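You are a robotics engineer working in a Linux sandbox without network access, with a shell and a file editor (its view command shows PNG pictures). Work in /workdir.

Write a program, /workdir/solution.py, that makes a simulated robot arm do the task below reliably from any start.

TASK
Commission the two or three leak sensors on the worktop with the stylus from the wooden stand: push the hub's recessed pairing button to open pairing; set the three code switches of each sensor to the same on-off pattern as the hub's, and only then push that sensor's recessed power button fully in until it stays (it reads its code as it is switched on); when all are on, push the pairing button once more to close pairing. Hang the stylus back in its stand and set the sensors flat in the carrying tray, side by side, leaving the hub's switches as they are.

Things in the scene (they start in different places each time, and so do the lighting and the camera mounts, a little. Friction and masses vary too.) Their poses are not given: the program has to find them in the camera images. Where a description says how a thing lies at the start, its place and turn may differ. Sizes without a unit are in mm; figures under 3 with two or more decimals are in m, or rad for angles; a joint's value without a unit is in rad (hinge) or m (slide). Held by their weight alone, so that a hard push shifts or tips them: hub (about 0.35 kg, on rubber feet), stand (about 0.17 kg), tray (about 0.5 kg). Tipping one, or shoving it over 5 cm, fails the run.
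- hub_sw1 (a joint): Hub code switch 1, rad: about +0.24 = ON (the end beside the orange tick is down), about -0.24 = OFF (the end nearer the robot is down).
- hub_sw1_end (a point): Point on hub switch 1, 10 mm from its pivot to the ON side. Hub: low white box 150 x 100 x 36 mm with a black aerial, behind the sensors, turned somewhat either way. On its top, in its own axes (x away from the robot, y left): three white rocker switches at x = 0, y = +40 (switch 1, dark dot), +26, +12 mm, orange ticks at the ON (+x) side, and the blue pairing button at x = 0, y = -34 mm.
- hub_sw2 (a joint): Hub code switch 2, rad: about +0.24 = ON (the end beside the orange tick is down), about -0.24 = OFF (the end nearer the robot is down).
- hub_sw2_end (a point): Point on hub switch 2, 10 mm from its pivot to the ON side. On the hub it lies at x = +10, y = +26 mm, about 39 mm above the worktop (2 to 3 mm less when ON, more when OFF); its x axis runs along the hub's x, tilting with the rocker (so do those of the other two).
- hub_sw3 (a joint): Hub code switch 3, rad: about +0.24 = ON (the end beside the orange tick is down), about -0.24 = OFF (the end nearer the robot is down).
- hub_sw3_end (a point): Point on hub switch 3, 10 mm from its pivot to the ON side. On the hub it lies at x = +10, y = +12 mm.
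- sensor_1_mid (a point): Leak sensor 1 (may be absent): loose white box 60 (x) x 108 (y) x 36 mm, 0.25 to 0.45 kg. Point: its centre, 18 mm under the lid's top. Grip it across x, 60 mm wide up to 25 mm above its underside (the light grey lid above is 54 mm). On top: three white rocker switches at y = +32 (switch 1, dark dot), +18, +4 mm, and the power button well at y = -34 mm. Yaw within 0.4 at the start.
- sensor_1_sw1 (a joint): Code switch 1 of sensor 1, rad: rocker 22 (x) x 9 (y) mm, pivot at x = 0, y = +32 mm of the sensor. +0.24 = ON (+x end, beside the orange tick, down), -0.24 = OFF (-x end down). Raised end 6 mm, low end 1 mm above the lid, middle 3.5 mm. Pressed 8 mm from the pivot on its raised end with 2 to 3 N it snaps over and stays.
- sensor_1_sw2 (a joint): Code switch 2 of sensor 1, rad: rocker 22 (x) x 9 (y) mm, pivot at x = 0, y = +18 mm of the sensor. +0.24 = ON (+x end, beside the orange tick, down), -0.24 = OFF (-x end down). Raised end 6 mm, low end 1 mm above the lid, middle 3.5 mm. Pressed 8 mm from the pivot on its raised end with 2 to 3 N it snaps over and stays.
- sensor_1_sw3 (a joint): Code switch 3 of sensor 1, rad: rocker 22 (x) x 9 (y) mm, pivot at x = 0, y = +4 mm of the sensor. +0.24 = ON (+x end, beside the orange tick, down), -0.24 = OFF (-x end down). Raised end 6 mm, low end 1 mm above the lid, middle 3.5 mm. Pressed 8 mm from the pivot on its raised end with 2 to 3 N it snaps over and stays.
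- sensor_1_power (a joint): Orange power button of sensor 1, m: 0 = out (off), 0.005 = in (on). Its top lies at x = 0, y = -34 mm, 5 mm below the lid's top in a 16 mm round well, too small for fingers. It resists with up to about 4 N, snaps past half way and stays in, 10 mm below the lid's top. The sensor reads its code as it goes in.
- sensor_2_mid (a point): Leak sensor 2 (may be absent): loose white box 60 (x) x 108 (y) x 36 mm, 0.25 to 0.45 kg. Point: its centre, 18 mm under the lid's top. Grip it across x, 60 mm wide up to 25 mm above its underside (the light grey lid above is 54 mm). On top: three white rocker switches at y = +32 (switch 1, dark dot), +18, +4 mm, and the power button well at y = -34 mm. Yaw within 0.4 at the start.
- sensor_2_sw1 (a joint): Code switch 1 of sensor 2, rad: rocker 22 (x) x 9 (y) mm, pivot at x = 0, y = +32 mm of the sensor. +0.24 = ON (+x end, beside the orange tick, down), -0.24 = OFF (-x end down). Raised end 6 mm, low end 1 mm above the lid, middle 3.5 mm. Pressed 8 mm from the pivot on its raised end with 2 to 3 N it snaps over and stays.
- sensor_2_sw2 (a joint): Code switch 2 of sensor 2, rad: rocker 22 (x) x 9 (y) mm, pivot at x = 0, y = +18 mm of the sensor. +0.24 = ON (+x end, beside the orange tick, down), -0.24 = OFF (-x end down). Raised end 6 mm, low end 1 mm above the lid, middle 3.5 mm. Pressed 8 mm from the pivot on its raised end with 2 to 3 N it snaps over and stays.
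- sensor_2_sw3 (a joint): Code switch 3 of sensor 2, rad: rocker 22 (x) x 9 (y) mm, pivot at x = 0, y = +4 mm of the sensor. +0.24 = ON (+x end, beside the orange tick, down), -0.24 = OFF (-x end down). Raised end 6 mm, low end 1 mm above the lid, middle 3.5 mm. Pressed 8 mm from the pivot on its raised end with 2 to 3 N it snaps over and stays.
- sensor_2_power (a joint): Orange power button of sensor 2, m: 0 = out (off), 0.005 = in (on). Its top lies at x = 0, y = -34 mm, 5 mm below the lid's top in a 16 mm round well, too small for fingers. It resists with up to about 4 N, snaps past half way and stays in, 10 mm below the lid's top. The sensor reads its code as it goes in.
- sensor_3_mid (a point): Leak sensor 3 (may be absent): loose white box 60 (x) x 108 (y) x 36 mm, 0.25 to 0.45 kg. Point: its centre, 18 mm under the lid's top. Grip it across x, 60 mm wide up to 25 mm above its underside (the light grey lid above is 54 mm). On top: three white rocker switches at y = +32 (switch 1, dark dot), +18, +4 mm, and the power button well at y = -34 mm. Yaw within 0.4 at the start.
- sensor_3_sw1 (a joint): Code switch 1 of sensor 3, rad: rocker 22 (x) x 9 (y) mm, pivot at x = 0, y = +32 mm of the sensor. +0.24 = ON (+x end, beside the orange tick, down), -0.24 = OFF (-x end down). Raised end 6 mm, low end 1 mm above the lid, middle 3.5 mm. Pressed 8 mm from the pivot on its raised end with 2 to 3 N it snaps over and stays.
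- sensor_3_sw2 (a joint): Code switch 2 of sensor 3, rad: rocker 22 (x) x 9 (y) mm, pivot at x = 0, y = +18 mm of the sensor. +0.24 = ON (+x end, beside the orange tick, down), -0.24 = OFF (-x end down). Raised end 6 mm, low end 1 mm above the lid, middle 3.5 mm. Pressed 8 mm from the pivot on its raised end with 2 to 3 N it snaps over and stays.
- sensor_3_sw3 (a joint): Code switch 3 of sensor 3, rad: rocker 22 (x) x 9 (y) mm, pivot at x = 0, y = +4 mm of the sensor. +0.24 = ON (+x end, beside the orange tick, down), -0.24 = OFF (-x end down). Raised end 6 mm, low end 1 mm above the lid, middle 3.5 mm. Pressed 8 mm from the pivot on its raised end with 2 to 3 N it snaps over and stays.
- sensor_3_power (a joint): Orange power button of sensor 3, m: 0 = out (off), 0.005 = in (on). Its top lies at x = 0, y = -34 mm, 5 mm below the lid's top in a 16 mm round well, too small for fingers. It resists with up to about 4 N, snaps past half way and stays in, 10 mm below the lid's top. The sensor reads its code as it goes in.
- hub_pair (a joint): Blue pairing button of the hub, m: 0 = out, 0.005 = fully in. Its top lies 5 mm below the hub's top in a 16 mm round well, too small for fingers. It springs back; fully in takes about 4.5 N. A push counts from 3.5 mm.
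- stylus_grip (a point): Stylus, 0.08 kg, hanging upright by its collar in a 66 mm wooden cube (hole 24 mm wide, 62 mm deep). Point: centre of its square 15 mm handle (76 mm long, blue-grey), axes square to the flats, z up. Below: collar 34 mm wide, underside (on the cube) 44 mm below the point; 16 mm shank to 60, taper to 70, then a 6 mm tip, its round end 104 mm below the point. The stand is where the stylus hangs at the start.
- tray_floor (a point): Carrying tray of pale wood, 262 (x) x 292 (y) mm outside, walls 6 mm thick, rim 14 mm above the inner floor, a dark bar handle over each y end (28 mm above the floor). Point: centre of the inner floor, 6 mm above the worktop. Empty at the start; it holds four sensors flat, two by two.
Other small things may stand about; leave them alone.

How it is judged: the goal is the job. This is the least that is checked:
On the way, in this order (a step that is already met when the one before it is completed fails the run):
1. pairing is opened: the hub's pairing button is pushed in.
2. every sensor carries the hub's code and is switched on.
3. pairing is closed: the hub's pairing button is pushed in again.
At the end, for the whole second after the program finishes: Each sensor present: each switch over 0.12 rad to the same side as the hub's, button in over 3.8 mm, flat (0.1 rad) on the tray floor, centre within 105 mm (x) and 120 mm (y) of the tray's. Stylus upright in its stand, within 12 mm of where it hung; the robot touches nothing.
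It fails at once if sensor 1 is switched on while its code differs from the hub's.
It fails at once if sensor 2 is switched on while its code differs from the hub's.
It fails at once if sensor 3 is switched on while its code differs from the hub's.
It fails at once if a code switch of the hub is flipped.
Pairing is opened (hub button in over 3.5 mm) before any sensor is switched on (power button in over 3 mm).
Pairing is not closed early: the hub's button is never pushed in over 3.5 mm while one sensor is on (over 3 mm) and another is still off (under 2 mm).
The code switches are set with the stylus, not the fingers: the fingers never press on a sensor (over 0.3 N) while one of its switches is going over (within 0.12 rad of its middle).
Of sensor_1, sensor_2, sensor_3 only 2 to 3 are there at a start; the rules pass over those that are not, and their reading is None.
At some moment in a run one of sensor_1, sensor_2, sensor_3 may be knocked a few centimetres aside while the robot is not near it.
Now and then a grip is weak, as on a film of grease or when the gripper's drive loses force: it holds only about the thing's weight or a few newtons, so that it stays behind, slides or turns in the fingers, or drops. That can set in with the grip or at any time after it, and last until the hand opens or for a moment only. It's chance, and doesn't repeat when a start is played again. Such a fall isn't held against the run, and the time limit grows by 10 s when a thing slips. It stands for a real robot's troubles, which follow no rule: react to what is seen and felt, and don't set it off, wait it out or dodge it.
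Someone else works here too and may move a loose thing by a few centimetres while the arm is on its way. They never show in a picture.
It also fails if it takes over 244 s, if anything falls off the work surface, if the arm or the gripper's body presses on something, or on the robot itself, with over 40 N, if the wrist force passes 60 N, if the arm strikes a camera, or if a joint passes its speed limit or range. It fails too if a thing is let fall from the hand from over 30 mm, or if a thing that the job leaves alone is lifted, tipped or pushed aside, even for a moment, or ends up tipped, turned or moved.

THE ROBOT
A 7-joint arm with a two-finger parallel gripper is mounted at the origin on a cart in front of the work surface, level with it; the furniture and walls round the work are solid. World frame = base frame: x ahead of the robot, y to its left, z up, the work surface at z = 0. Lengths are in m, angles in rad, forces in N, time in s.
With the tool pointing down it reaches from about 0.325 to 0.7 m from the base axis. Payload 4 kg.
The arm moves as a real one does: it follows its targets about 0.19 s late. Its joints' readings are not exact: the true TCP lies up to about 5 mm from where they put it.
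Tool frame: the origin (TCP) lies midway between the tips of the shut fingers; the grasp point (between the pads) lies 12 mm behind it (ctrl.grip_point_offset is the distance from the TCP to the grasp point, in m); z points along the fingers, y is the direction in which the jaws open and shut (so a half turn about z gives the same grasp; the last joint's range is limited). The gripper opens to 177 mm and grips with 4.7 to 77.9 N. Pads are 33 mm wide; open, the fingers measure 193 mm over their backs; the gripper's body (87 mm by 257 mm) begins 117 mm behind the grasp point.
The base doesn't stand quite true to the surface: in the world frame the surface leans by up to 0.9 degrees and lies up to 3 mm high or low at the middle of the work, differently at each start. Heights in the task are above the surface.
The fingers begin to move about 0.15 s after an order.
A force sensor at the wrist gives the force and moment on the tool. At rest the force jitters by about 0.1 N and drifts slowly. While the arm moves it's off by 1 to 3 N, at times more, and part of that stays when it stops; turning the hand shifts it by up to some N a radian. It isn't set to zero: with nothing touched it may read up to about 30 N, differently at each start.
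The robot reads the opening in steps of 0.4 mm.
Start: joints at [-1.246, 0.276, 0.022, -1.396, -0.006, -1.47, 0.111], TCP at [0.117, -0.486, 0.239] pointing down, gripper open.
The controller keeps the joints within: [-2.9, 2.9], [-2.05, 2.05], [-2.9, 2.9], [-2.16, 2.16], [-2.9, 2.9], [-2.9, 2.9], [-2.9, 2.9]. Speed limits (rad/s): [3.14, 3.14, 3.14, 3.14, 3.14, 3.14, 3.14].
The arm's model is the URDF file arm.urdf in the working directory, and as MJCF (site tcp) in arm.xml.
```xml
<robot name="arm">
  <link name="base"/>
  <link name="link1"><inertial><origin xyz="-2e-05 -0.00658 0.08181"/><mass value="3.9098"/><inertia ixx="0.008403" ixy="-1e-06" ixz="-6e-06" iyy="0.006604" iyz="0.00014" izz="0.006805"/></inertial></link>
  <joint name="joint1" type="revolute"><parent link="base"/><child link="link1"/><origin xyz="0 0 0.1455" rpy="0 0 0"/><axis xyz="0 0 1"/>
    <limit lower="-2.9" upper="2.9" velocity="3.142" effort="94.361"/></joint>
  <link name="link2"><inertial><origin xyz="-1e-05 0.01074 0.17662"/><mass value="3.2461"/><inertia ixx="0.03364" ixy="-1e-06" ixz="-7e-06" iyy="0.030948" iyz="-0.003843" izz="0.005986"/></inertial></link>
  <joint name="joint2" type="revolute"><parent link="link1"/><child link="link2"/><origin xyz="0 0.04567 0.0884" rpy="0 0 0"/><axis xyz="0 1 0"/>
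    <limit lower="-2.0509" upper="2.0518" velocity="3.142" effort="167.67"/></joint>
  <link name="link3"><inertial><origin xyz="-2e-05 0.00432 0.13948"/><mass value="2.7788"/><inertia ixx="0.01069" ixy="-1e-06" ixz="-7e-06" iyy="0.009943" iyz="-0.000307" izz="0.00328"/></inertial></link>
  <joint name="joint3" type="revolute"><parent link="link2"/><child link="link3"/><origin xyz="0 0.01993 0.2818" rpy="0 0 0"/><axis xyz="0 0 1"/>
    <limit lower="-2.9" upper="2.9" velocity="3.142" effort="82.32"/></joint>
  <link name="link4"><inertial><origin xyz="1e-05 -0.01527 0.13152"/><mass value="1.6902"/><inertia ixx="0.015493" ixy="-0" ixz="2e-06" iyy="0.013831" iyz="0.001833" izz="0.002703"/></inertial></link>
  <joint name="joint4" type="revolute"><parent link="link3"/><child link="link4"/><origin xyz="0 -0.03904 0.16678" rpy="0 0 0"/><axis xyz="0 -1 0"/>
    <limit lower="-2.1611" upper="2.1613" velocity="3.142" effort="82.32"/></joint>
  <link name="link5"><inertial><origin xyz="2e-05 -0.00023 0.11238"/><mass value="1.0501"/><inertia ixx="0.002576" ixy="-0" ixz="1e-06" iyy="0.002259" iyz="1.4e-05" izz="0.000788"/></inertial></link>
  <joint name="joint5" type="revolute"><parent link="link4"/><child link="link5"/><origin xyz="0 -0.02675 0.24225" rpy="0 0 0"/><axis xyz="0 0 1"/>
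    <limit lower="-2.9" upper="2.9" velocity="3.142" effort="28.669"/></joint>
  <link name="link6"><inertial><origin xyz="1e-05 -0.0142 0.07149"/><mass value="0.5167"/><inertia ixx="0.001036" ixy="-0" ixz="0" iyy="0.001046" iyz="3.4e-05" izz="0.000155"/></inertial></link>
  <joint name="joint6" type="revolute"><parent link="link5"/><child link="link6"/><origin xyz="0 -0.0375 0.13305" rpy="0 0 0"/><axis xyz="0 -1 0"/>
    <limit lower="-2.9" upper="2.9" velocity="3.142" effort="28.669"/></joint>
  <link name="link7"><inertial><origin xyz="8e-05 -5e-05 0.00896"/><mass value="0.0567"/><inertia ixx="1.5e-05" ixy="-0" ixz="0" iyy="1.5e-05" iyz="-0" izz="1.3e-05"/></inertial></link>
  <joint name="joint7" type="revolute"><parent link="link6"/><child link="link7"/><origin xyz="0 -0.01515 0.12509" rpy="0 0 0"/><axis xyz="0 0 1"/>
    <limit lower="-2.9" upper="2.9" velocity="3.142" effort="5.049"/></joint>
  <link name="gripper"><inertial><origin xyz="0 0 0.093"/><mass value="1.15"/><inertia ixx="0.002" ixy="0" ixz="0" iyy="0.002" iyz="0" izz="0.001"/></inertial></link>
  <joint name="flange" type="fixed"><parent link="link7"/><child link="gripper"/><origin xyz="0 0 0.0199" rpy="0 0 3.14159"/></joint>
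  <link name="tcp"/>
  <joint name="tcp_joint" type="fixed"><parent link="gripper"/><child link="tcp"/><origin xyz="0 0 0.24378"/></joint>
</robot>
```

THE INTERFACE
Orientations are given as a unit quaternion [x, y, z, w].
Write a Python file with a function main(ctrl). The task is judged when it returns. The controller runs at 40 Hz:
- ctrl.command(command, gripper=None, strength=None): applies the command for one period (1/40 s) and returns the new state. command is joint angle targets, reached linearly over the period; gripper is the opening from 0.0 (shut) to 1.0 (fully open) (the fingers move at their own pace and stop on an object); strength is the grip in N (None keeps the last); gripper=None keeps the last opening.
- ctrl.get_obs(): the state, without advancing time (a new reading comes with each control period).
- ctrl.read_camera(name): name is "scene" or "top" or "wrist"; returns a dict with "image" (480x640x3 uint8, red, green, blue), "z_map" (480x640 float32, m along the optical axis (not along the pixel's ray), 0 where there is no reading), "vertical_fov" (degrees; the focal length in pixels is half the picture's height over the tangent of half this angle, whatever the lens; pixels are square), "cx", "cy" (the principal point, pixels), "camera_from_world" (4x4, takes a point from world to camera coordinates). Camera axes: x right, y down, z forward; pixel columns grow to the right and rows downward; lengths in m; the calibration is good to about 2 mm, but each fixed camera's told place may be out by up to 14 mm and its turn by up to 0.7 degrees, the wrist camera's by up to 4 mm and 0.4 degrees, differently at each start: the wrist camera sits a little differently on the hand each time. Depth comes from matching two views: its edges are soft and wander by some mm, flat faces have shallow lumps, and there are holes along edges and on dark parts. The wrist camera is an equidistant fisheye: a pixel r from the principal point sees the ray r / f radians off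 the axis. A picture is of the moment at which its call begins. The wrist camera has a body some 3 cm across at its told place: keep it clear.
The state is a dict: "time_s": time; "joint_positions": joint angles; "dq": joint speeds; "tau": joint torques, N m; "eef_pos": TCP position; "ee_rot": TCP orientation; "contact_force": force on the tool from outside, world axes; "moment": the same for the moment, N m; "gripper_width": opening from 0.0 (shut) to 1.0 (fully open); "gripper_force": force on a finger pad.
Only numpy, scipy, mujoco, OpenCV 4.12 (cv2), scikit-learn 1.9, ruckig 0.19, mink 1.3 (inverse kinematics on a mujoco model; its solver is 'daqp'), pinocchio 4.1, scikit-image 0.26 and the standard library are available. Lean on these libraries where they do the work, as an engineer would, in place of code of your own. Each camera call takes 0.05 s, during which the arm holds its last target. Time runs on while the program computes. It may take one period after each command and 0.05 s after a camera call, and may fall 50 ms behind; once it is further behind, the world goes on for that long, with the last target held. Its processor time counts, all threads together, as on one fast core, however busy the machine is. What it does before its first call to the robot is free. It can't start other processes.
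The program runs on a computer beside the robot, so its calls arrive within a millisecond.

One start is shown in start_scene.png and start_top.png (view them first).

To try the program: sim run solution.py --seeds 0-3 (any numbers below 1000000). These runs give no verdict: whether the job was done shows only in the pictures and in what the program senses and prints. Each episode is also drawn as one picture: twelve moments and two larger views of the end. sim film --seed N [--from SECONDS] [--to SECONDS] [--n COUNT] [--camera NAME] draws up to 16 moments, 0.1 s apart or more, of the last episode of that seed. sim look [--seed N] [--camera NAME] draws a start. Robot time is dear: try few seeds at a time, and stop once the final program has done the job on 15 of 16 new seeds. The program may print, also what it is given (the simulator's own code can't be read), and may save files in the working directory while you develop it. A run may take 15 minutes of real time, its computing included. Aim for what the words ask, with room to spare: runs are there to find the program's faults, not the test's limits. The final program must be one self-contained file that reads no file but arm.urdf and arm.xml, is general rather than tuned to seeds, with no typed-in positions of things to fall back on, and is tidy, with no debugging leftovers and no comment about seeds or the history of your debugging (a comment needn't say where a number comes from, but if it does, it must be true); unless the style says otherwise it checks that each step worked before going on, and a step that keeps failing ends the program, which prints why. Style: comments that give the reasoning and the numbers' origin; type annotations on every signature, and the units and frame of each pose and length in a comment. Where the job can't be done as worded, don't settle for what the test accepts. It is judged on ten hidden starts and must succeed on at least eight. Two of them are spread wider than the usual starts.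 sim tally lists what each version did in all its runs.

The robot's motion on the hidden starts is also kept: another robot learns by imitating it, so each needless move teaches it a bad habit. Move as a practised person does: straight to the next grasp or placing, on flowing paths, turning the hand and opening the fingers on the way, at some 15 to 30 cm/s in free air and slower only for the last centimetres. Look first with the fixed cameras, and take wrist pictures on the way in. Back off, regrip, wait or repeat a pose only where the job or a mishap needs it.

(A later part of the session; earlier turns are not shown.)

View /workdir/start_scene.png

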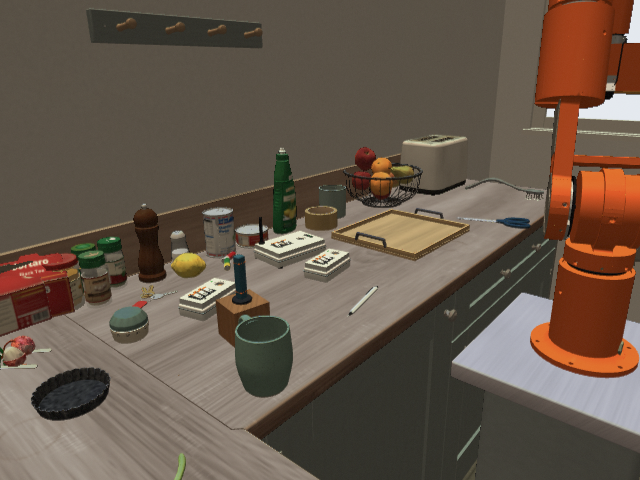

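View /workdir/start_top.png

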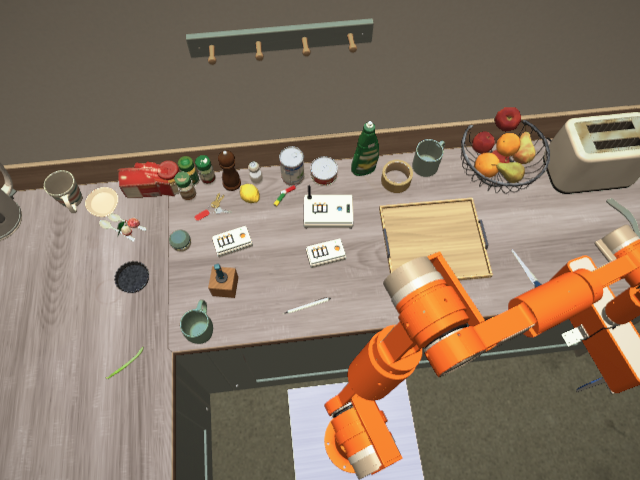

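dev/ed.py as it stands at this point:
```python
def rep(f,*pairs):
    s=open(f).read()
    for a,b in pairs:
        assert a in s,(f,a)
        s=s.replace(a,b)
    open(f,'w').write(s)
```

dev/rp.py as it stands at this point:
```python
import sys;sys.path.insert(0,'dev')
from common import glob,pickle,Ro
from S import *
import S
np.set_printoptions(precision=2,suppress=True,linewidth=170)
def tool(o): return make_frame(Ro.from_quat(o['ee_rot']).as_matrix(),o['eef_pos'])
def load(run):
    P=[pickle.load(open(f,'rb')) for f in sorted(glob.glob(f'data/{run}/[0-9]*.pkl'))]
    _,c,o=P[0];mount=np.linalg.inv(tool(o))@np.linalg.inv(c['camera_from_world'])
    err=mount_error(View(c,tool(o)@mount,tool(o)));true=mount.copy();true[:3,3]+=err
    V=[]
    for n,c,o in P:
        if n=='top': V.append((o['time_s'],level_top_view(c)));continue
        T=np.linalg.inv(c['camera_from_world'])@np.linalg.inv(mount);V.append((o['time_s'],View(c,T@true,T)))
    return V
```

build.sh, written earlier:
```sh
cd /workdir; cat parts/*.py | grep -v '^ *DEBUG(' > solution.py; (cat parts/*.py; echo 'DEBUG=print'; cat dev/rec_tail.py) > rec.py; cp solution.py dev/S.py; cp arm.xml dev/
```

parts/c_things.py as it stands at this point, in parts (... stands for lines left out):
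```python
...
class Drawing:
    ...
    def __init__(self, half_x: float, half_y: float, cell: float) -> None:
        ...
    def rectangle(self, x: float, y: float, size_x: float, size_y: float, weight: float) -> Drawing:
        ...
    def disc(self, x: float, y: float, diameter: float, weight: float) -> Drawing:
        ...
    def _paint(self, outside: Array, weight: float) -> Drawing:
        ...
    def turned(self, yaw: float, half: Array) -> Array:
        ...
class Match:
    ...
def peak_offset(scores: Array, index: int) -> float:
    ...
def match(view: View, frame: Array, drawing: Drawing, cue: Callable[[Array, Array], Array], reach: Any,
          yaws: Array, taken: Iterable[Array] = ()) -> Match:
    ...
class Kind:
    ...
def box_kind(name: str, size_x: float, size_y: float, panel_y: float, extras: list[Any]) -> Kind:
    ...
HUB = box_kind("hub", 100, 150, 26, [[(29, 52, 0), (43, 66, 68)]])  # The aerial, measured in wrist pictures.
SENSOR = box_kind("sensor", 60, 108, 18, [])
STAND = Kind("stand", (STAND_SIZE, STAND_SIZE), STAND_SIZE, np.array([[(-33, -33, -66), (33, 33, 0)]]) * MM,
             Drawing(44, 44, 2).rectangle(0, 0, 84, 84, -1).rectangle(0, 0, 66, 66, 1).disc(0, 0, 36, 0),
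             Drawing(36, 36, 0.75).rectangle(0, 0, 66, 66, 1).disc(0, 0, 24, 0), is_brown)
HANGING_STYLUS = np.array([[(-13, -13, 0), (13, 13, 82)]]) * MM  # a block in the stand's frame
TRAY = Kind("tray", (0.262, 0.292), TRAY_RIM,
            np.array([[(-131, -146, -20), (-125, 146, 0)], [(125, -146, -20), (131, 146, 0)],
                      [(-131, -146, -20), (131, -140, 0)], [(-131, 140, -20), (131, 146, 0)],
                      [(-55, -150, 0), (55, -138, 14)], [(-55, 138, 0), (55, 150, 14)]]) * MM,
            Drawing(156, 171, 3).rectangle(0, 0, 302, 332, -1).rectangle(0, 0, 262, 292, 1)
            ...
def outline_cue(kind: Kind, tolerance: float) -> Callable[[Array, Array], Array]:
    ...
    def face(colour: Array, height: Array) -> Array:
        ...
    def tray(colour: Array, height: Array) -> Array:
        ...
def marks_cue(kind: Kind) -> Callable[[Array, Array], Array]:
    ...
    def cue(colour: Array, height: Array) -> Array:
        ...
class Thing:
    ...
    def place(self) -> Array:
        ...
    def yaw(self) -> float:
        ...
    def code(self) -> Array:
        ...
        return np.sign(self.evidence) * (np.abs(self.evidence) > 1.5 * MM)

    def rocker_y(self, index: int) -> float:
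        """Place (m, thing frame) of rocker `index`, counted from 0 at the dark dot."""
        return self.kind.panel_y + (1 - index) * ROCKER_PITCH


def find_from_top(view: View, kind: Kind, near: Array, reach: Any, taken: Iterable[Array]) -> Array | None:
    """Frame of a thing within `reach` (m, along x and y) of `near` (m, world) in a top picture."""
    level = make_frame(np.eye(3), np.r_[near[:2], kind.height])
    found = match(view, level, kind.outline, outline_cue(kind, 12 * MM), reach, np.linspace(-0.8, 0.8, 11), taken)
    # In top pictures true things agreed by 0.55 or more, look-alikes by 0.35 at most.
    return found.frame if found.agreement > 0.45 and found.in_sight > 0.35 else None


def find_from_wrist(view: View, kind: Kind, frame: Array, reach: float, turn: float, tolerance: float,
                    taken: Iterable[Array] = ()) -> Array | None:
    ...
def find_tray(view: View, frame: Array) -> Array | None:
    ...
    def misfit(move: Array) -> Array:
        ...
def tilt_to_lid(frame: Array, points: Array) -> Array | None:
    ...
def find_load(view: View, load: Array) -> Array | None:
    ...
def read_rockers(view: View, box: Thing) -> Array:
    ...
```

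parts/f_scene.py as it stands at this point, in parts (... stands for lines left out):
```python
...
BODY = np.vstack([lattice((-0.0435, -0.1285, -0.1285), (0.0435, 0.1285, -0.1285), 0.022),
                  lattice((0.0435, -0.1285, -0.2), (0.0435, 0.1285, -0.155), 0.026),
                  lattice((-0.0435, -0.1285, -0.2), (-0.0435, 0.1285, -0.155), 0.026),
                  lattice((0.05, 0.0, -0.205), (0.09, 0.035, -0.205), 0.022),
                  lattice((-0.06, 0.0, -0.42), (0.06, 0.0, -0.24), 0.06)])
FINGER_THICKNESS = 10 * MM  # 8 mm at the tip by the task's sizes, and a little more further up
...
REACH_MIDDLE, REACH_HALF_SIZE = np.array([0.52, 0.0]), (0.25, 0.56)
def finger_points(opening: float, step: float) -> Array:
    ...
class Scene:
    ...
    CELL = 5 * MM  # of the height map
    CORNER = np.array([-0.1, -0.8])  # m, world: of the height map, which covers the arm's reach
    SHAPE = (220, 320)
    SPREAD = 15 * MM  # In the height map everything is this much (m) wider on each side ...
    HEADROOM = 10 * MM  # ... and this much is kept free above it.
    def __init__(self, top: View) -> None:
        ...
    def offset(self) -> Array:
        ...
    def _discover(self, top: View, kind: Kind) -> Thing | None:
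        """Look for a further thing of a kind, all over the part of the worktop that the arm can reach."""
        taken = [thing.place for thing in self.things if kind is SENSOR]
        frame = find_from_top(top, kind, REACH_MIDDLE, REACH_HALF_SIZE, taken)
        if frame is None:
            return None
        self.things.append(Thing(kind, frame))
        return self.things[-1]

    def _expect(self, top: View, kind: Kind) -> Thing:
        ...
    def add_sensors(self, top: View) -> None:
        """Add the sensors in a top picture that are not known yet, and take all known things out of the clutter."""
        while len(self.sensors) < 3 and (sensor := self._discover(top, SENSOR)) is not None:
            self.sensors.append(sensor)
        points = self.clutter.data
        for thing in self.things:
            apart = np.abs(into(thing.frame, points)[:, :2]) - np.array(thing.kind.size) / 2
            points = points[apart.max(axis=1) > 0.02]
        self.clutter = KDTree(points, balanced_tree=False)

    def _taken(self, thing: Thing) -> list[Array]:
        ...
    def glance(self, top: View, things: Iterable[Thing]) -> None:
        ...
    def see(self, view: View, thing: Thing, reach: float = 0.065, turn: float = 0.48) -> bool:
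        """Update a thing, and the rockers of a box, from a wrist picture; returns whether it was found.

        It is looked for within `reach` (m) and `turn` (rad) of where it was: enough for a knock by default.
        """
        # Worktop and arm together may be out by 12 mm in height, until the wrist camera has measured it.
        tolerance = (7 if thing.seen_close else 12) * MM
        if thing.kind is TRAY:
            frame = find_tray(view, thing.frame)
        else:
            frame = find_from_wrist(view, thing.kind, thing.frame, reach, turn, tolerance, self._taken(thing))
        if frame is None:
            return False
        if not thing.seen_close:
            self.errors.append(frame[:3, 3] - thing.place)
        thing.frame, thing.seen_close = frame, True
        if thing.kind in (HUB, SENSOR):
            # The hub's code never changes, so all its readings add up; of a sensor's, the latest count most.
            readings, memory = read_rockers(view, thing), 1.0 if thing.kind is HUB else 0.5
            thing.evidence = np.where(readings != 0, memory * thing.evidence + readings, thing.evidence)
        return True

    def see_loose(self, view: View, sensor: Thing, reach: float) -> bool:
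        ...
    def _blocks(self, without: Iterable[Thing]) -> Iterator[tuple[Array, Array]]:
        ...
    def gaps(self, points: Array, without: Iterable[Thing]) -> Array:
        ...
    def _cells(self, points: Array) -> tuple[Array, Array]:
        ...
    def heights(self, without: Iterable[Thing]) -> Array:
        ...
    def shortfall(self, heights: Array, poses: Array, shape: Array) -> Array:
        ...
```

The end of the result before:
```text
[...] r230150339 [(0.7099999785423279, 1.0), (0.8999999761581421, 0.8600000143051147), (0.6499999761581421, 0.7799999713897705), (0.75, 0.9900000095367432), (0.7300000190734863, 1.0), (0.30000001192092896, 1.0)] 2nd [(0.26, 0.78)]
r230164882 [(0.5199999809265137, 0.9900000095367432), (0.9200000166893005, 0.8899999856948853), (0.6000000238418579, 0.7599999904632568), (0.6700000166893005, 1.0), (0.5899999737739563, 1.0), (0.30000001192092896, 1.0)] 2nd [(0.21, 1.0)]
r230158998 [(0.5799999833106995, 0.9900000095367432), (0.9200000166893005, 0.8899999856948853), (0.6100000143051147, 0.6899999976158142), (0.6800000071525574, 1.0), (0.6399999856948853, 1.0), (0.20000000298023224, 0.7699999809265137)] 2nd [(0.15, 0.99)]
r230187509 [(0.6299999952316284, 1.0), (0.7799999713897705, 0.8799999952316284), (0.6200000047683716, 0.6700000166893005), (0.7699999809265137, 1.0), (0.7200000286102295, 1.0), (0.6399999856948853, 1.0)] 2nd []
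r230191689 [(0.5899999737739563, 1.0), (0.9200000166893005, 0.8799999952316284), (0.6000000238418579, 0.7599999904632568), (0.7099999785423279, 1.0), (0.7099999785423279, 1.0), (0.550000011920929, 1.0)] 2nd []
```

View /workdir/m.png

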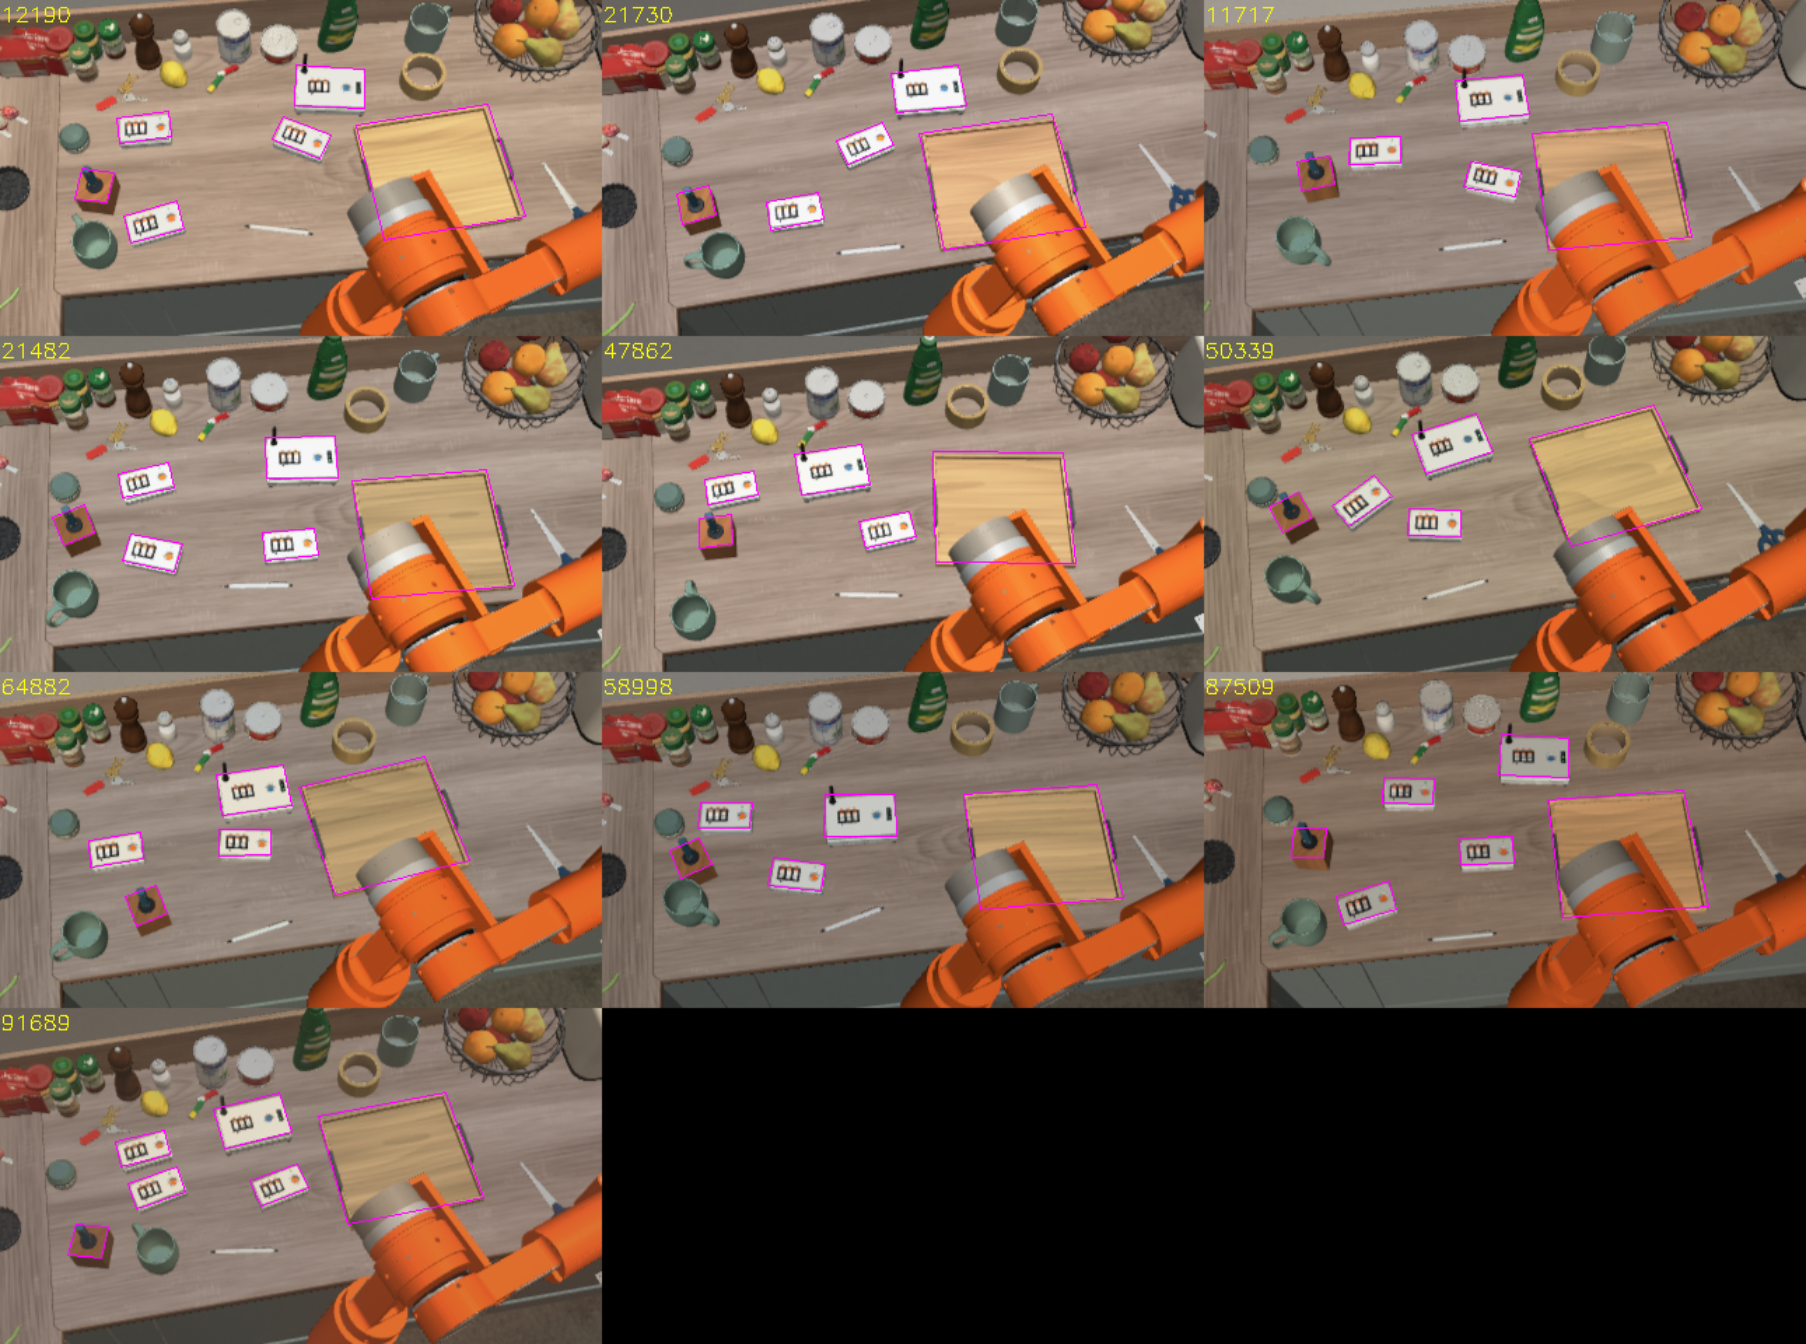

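```bash
cd /workdir && python - <<'E'
import sys;sys.path.insert(0,'dev')
from ed import rep
rep('parts/c_things.py',
('''def find_from_top(view: View, kind: Kind, near: Array, reach: Any, taken: Iterable[Array]) -> Array | None:
    """Frame of a thing within `reach` (m, along x and y) of `near` (m, world) in a top picture."""
''','''def find_from_top(view: View, kind: Kind, near: Array, reach: Any, taken: Iterable[Array],
                  expected: bool = False) -> Array | None:
    """Frame of a thing within `reach` (m, along x and y) of `near` (m, world) in a top picture.

    Of a thing that is `expected`, because it is there at every start, a poorer likeness is accepted.
    """
'''),
('''    # In top pictures true things agreed by 0.55 or more, look-alikes by 0.35 at most.
    return found.frame if found.agreement > 0.45 and found.in_sight > 0.35 else None
''','''    # In top pictures true things agreed by 0.5 or more, look-alikes by 0.35 at most.
    return found.frame if found.agreement > (0.3 if expected else 0.42) and found.in_sight > 0.35 else None
'''))
rep('parts/f_scene.py',
('''        frame = find_from_top(top, kind, REACH_MIDDLE, REACH_HALF_SIZE, taken)
        if frame is None:
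            return None
        self.things.append(Thing(kind, frame))
''','''        frame = find_from_top(top, kind, REACH_MIDDLE, REACH_HALF_SIZE, taken, expected=kind is not SENSOR)
        if frame is None:
            return None
        self.things.append(Thing(kind, make_frame(frame[:3, :3], frame[:3, 3] + self.offset)))
'''),
('''            self.errors.append(frame[:3, 3] - thing.place)
''','''            # The top camera is out by much the same for everything, so those not yet seen are corrected too.
            before = self.offset
            self.errors.append(frame[:3, 3] - thing.place + before)
            for other in self.things:
                if not other.seen_close:
                    other.frame[:3, 3] += self.offset - before
'''),
("apart = np.abs(into(thing.frame, points)[:, :2])","apart = np.abs(into(thing.frame, points + self.offset)[:, :2])"))
E
sh build.sh; cat dev/dump.py; ls data/start_*.pkl | wc -l; sim run dev/dump.py --seeds 300-323 | tail -1; ls data/start_*.pkl | wc -l
```

```text
import pickle,os,time,glob
def main(ctrl):
    o=ctrl.get_obs()
    d={n:ctrl.read_camera(n) for n in ("top","scene","wrist")}
    d['top2']=ctrl.read_camera('top')
    d['obs']=o
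    print(o, ctrl.grip_point_offset, [a for a in dir(ctrl) if not a.startswith('_')])
    pickle.dump(d,open(f'/workdir/data/start_{time.time_ns()}.pkl','wb'))
12
24 run
36
```

```bash
cd /workdir && cat > dev/t36.py <<'E'
import sys,time,collections;sys.path.insert(0,'dev')
from rp import *
last=[];_m=S.match
def m(*a,**k):
    r=_m(*a,**k);last.append(r);return r
S.match=m
class C:
    grip_point_offset=.012
    def __init__(s,d): s.d=d
    def get_obs(s): return s.d['obs']
    def read_camera(s,n): return s.d[n]
rng=np.random.default_rng(1);stat=collections.Counter();ims=[];slow=0
for k,f in enumerate(sorted(glob.glob('data/start_*.pkl'))):
    d=pickle.load(open(f,'rb'));last.clear();job=Job(C(d));h=job.hand;sc=h.scene
    print(k,' '.join(f'{r.agreement:.2f}' for r in last),'mount',(h.arm.mount-h.arm.told_mount)[:3,3]/MM)
    v=level_top_view(d['top']);im=v.image[...,::-1].copy()
    for th in sc.things:
        c=np.array([[1,1,0],[1,-1,0],[-1,-1,0],[-1,1,0]])*np.r_[th.kind.size,0]/2
        cv2.polylines(im,[np.int32(v.project(th.frame,c))],True,(255,0,255),1)
    im=im[150:360,140:530];cv2.putText(im,str(k),(0,15),0,.5,(0,255,255));ims.append(im)
    F0=[s.frame.copy() for s in sc.sensors]
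    for trial in range(9):
        for s,F in zip(sc.sensors,F0): s.frame=F.copy()
        if trial:
            s=sc.sensors[rng.integers(len(F0))];a=rng.uniform(0,6.28);dist=rng.uniform(.03,.07);dy=rng.uniform(-.2,.2)
            F=s.frame.copy()
            for share in np.linspace(1,0,15):
                s.frame=make_frame(turned(dy*share)@F[:3,:3],F[:3,3]+share*dist*np.array([np.cos(a),np.sin(a),0]))
                if sc.gaps(out_of(s.frame,lattice((-.03,-.054,-.02),(.03,.054,-.02),.006)),[s]).min()>.001: break
        h.hold=Hold(np.array([.0275,0,.074]),STYLUS_LEAN);sc.stylus_in_stand=False
        for th,sp in [(sc.hub,(0,BUTTON_Y,BUTTON_IN)),(sc.stand,(0,0,-.06))]+[(s,p) for s in sc.sensors for p in ((0,.032,BUTTON_IN),(0,BUTTON_Y,BUTTON_IN))]:
            try: key=h.choose(Stance(e,job.tip_pose(th,sp,CAMERA_RIGHT+np.radians(e)),.015) for e in [0,-15,15,-30,30,-45,45,-60,60,90]).key
            except Mishap: key='FAIL';print('  press FAIL',k,trial,th.kind.name,th.place)
            stat['press',key]+=1
        h.hold=None;sc.stylus_in_stand=True;job.stowed=[]
        for s in sorted(sc.sensors,key=lambda s:np.linalg.norm(s.place-sc.tray.place)):
            t0=time.process_time()
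            try:
                st=h.choose(job.grasps(s),[s]);key=st.key[1:]
                slow=max(slow,time.process_time()-t0)
                h.carried,h.load,h.gripped=s,np.linalg.inv(tool_frame(st.pose))@s.frame,st.key[0]
                try: p=h.choose(job.placings());stat['place',p.key[:2],round(p.key[4])]+=1;s.frame=tool_frame(p.pose)@h.load
                except Mishap: print('  place FAIL',k,trial,key);stat['place','FAIL']+=1
            except Mishap: key='FAIL';print('  grasp FAIL',k,trial,s.place,s.yaw);s.frame=shifted(s.frame,0,5,0)
            h.carried=h.gripped=None;job.stowed.append(s)
            stat['grasp',key]+=1
for k,v in sorted(stat.items(),key=lambda kv:(kv[0][0],-kv[1])): print(k,v)
print('slowest',slow)
ims=ims[12:]
cv2.imwrite('m.png',np.vstack([np.hstack(ims[i:i+4]) for i in range(0,len(ims),4)]))
E
python dev/t36.py
```

View /workdir/m.png

```text
0 0.67 0.96 0.66 0.75 0.74 0.66 mount [-1.31 -0.21  2.28]
1 0.70 0.89 0.62 0.74 0.73 0.74 mount [ 1.72 -0.59 -0.83]
2 0.68 0.96 0.66 0.79 0.71 0.23 mount [0.28 2.67 0.79]
3 0.60 0.86 0.61 0.75 0.74 0.71 mount [ 0.46 -1.2   2.37]
4 0.66 0.90 0.64 0.74 0.72 0.63 mount [-2.27  0.   -2.67]
5 0.59 0.86 0.60 0.75 0.68 0.68 mount [-4.2  -1.1  -1.74]
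6 0.65 0.93 0.61 0.69 0.67 0.64 mount [-0.55 -1.19  2.7 ]
7 0.56 0.78 0.66 0.77 0.62 0.24 mount [-0.54  1.04  0.43]
8 0.61 0.94 0.61 0.73 0.70 0.71 mount [-0.13  1.22  0.56]
9 0.65 0.94 0.66 0.72 0.71 0.65 mount [ 0.74  2.48 -1.89]
10 0.65 0.89 0.64 0.78 0.64 0.20 mount [-1.13 -1.69  1.67]
11 0.67 0.91 0.59 0.79 0.67 0.59 mount [ 1.69 -1.49 -1.31]
12 0.66 0.88 0.62 0.72 0.70 0.28 mount [ 0.96  0.86 -1.14]
13 0.54 0.82 0.67 0.75 0.74 0.74 mount [-3.37 -2.05  0.27]
14 0.59 0.88 0.62 0.74 0.70 0.21 mount [ 2.25 -0.32 -0.05]
15 0.54 0.94 0.51 0.65 0.63 0.66 mount [ 0.15 -2.18  0.53]
16 0.65 0.90 0.67 0.78 0.65 0.28 mount [-3.98  2.07 -1.42]
17 0.66 0.94 0.65 0.66 0.58 0.15 mount [0. 0. 0.]
18 0.66 0.93 0.66 0.68 0.57 0.20 mount [ 0.1  -1.56 -0.51]
19 0.57 0.78 0.58 0.74 0.70 0.67 mount [-3.69 -3.92 -0.64]
20 0.61 0.90 0.61 0.76 0.76 0.70 mount [-5.22  2.6   1.05]
21 0.66 0.94 0.64 0.69 0.61 0.15 mount [-3.8   1.04 -0.09]
22 0.61 0.92 0.65 0.72 0.68 0.16 mount [-2.46  0.17 -2.54]
23 0.61 0.88 0.61 0.68 0.69 0.68 mount [-3.08  0.84 -0.53]
24 0.53 0.94 0.61 0.67 0.54 0.25 mount [-0.87 -2.8   0.89]
25 0.68 0.92 0.61 0.70 0.71 0.67 mount [-4.56  0.34  3.02]
26 0.65 0.94 0.59 0.71 0.70 0.63 mount [-1.58  1.15  3.55]
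27 0.65 0.82 0.62 0.77 0.73 0.66 mount [-0.2  -0.89  0.21]
28 0.58 0.74 0.65 0.68 0.67 0.38 mount [-4.27 -0.69  2.48]
29 0.62 0.89 0.69 0.69 0.68 0.67 mount [ 1.31 -0.1  -0.13]
30 0.66 0.89 0.53 0.69 0.60 0.25 mount [-0.66 -0.39 -0.04]
31 0.63 0.86 0.63 0.70 0.50 0.25 mount [ 1.06  0.28 -2.02]
32 0.65 0.94 0.62 0.69 0.67 0.31 mount [-2.97  1.82  0.99]
33 0.62 0.90 0.66 0.72 0.70 0.29 mount [-2.45  4.03  1.8 ]
34 0.63 0.91 0.56 0.70 0.68 0.67 mount [ 1.51  0.35 -0.85]
35 0.60 0.92 0.65 0.79 0.71 0.64 mount [-2.96 -1.54 -2.33]
('grasp', (-90, 0, 0, 16)) 732
('grasp', (-90, 20, 0, 16)) 29
('grasp', (-90, 10, 0, 16)) 25
('grasp', (0, 0, 0, 16)) 7
('grasp', (-90, 30, 0, 16)) 5
('grasp', (-90, 0, 0, 9)) 4
('grasp', (-90, 0, 24, 16)) 3
('grasp', (-90, 0, 12, 16)) 3
('grasp', (-90, 0, -12, 16)) 2
('grasp', (-90, 10, 12, 16)) 2
('grasp', (-90, 0, 24, 9)) 2
('grasp', (-90, 0, 12, 9)) 2
('grasp', (-90, 30, 12, 16)) 2
('grasp', (-90, 0, -34, 9)) 1
('grasp', (-90, -10, 0, 16)) 1
('grasp', (-90, 0, -34, 16)) 1
('grasp', (0, 0, -12, 9)) 1
('grasp', (-90, 10, 12, 9)) 1
('grasp', (-90, -20, -34, 16)) 1
('grasp', (-90, 20, 12, 9)) 1
('grasp', (-90, -30, 12, 16)) 1
('grasp', (-90, 0, -24, 16)) 1
('grasp', (0, 20, 0, 16)) 1
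('place', (0, 0), 0) 828
('press', 0) 2200
('press', -15) 76
('press', -30) 28
slowest 0.10199914900000095
```

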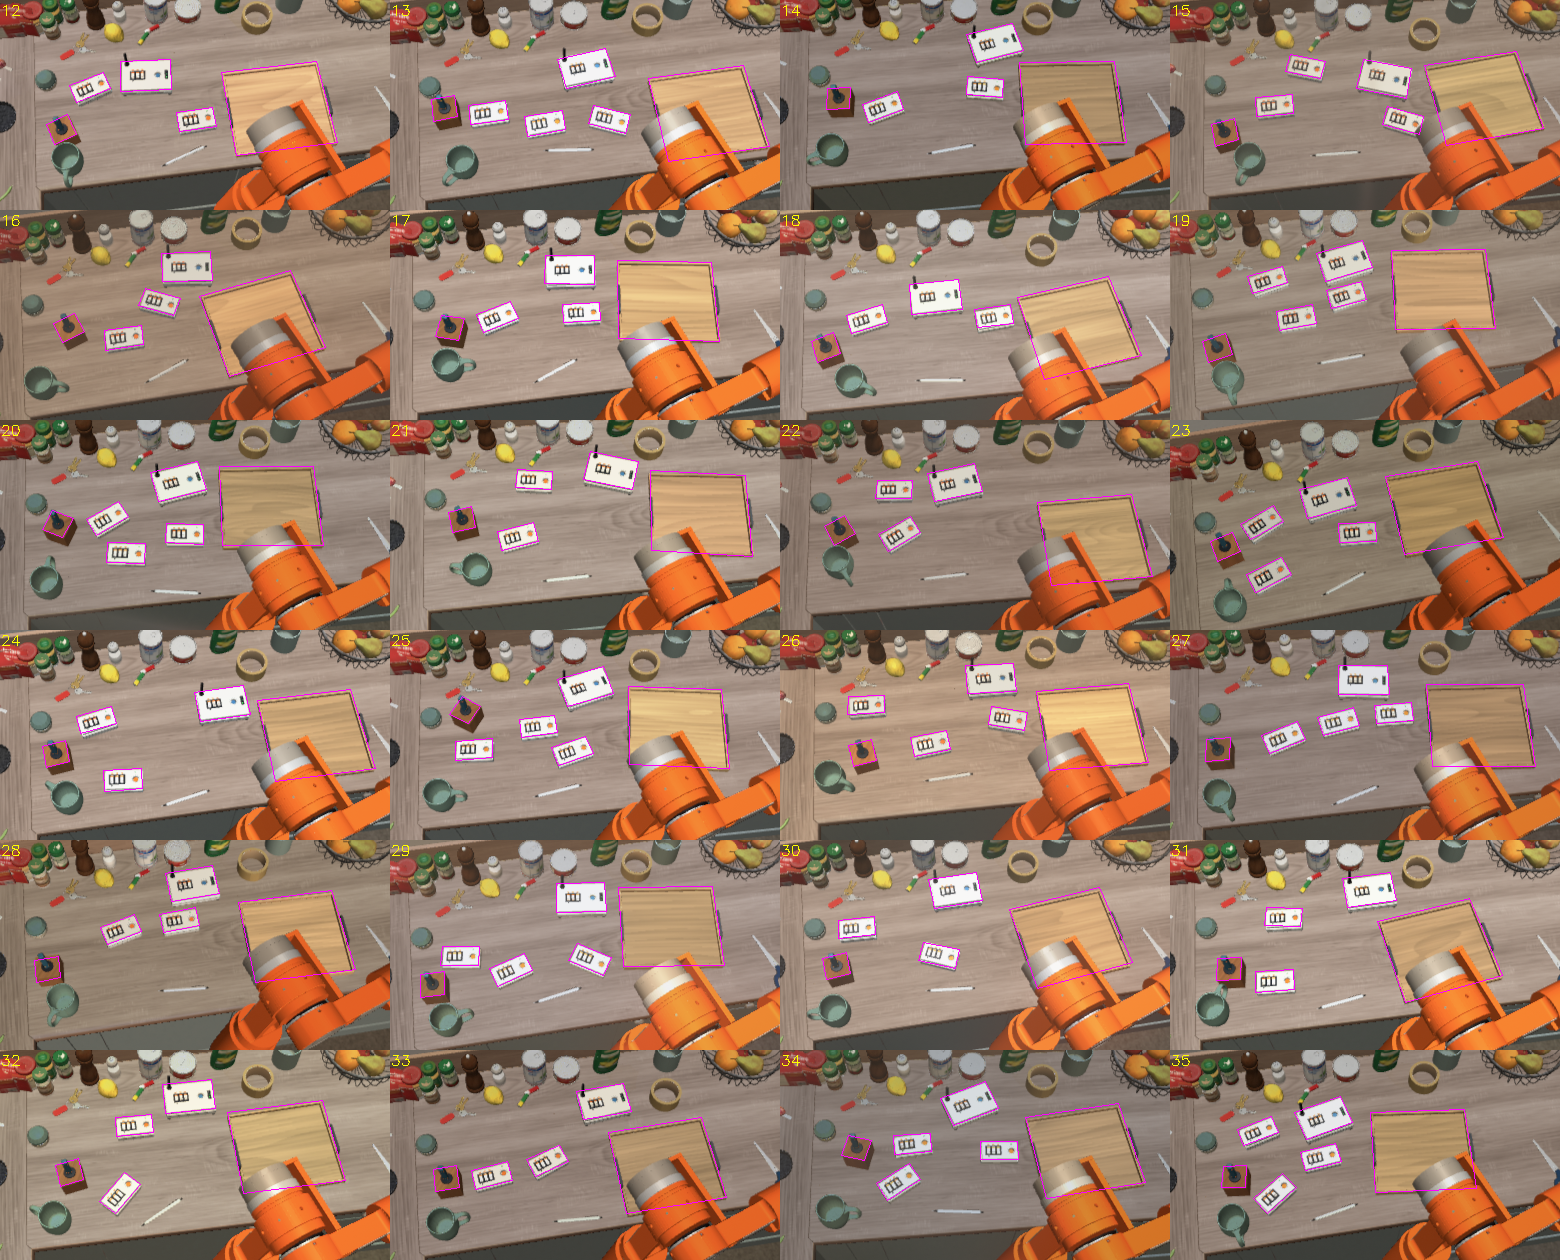

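```bash
cd /workdir && cat > dev/t37.py <<'E'
import sys;sys.path.insert(0,'dev')
from rp import *
last=[];_m=S.match
def m(*a,**k):
    r=_m(*a,**k);last.append(r);return r
S.match=m
ims=[];fs=sorted(glob.glob('data/start_*.pkl'))
for k,f in enumerate(fs):
    d=pickle.load(open(f,'rb'));last.clear();v=level_top_view(d['top']);sc=Scene(v)
    for r in last[3:]:
        if .27<r.agreement<.59:
            c,h=v.flatten(r.frame,np.array([30,42]),2*MM);cue=outline_cue(SENSOR,12*MM)(c,h)
            im=np.hstack([np.uint8(np.clip(c,0,255))[...,::-1],np.dstack([np.uint8(127+127*cue)]*3),cv2.applyColorMap(np.uint8(np.clip(np.nan_to_num(h,nan=-1)*3000+160,0,255)),2)])
            im=cv2.resize(im,None,fx=2.4,fy=2.4,interpolation=0);cv2.putText(im,f'{k} {r.agreement:.2f}',(0,15),0,.6,(0,255,255),2);ims.append(im)
while len(ims)%3: ims.append(ims[0]*0)
top=np.vstack([np.hstack(ims[i:i+3]) for i in range(0,len(ims),3)])
w=[pickle.load(open(fs[i],'rb'))['wrist']['image'][180:380,40:600,::-1] for i in (17,16,23)];w=np.hstack(w)
cv2.imwrite('m.png',np.vstack([top,np.pad(w,((0,0),(0,top.shape[1]-w.shape[1]),(0,0)))]))
for i,f in enumerate(fs):
    d=pickle.load(open(f,'rb'));c=d['wrist'];v=View(c,np.linalg.inv(c['camera_from_world']),tool(d['obs']))
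    p,col=v.patch(v.tool,(-0.03,-0.11,-0.09),(0.03,0.11,0.01));r,g,b=col.T;ok=(b>1.4*g)&(b>2*r)&(b>25);loose=(b>1.2*g)&(b>1.3*r)
    print(i,[(int((ok&(s*p[:,1]>0)).sum()),int((loose&(s*p[:,1]>0)).sum()),np.median(col[loose&(s*p[:,1]>0)],0)) for s in (1,-1)])
E
python dev/t37.py
```

View /workdir/m.png

```text
0 [(2863, 2957, array([ 30.,  62., 115.], dtype=float32)), (3288, 3381, array([ 29.,  60., 111.], dtype=float32))]
1 [(2736, 2813, array([ 26.,  56., 106.], dtype=float32)), (3219, 3316, array([24., 49., 91.], dtype=float32))]
2 [(2362, 2788, array([ 47.,  65., 111.], dtype=float32)), (3270, 3371, array([25., 54., 98.], dtype=float32))]
3 [(2857, 2942, array([ 25.,  54., 104.], dtype=float32)), (3276, 3370, array([24., 50., 97.], dtype=float32))]
4 [(2599, 2709, array([ 43.,  73., 133.], dtype=float32)), (3039, 3135, array([ 37.,  66., 122.], dtype=float32))]
5 [(2660, 2743, array([ 31.,  68., 128.], dtype=float32)), (3085, 3170, array([ 30.,  67., 125.], dtype=float32))]
6 [(2931, 3024, array([ 30. ,  67.5, 134. ], dtype=float32)), (3374, 3491, array([ 27.,  59., 117.], dtype=float32))]
7 [(2775, 2859, array([ 27.,  62., 121.], dtype=float32)), (3284, 3383, array([ 26.,  57., 111.], dtype=float32))]
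8 [(2759, 2838, array([ 28.,  61., 111.], dtype=float32)), (3277, 3373, array([ 26.,  56., 102.], dtype=float32))]
9 [(2621, 2708, array([ 25.,  54., 100.], dtype=float32)), (3146, 3226, array([24., 53., 98.], dtype=float32))]
10 [(2825, 2947, array([ 48.,  76., 139.], dtype=float32)), (1985, 3307, array([ 58.,  72., 121.], dtype=float32))]
11 [(2707, 2777, array([ 34.,  75., 146.], dtype=float32)), (3171, 3292, array([26., 52., 99.], dtype=float32))]
12 [(2636, 2740, array([ 53.,  80., 142.], dtype=float32)), (2255, 3249, array([ 50.,  64., 107.], dtype=float32))]
13 [(2801, 2884, array([ 32.,  73., 143.], dtype=float32)), (3238, 3345, array([ 28.,  63., 122.], dtype=float32))]
14 [(2744, 2826, array([ 28.,  56., 104.], dtype=float32)), (3240, 3340, array([27., 54., 98.], dtype=float32))]
15 [(2779, 2881, array([ 41.,  62., 112.], dtype=float32)), (1531, 3315, array([ 52.,  63., 100.], dtype=float32))]
16 [(2571, 2666, array([ 39.,  66., 119.], dtype=float32)), (2486, 3163, array([ 44.,  59., 101.], dtype=float32))]
17 [(2598, 2775, array([ 47.,  71., 130.], dtype=float32)), (153, 1642, array([ 94.,  98., 148.], dtype=float32))]
18 [(2756, 2838, array([ 24.,  55., 105.], dtype=float32)), (3208, 3302, array([22., 47., 90.], dtype=float32))]
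19 [(2769, 2852, array([21., 48., 94.], dtype=float32)), (3118, 3229, array([ 25.,  59., 116.], dtype=float32))]
20 [(2628, 2736, array([ 40.,  64., 114.], dtype=float32)), (3208, 3300, array([ 26.,  58., 107.], dtype=float32))]
21 [(2287, 2703, array([ 40.,  58., 100.], dtype=float32)), (2689, 3146, array([39., 56., 96.], dtype=float32))]
22 [(2638, 2713, array([ 23.,  55., 109.], dtype=float32)), (3090, 3164, array([20. , 47. , 92.5], dtype=float32))]
23 [(2709, 2787, array([ 26.,  57., 107.], dtype=float32)), (3204, 3286, array([ 26.,  59., 113.], dtype=float32))]
24 [(2681, 2915, array([ 38.,  58., 106.], dtype=float32)), (1771, 3339, array([ 53.,  64., 106.], dtype=float32))]
25 [(2827, 2914, array([ 29.,  63., 124.], dtype=float32)), (3308, 3415, array([ 27.,  61., 117.], dtype=float32))]
26 [(2822, 2933, array([ 36.,  58., 103.], dtype=float32)), (662, 2830, array([ 59.,  65., 102.], dtype=float32))]
27 [(2722, 2851, array([ 37.,  62., 111.], dtype=float32)), (3126, 3326, array([ 37.,  60., 106.], dtype=float32))]
28 [(2689, 2865, array([ 39.,  59., 104.], dtype=float32)), (3215, 3315, array([ 51.,  82., 149.], dtype=float32))]
29 [(2776, 2845, array([ 25.,  56., 103.], dtype=float32)), (3235, 3330, array([24., 51., 96.], dtype=float32))]
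30 [(2822, 2908, array([ 27.,  61., 121.], dtype=float32)), (3289, 3397, array([ 25.,  54., 107.], dtype=float32))]
31 [(2582, 2743, array([ 38.,  63., 113.], dtype=float32)), (2526, 3212, array([ 49.,  66., 114.], dtype=float32))]
32 [(2462, 2720, array([39., 58., 97.], dtype=float32)), (1572, 3235, array([47., 60., 91.], dtype=float32))]
33 [(2450, 2825, array([39., 58., 99.], dtype=float32)), (1559, 3355, array([ 52.,  64., 101.], dtype=float32))]
34 [(2724, 2792, array([ 34.,  73., 133.], dtype=float32)), (3176, 3259, array([ 32.,  68., 124.], dtype=float32))]
35 [(2652, 2725, array([ 28.,  61., 118.], dtype=float32)), (1654, 3157, array([49., 61., 99.], dtype=float32))]
```

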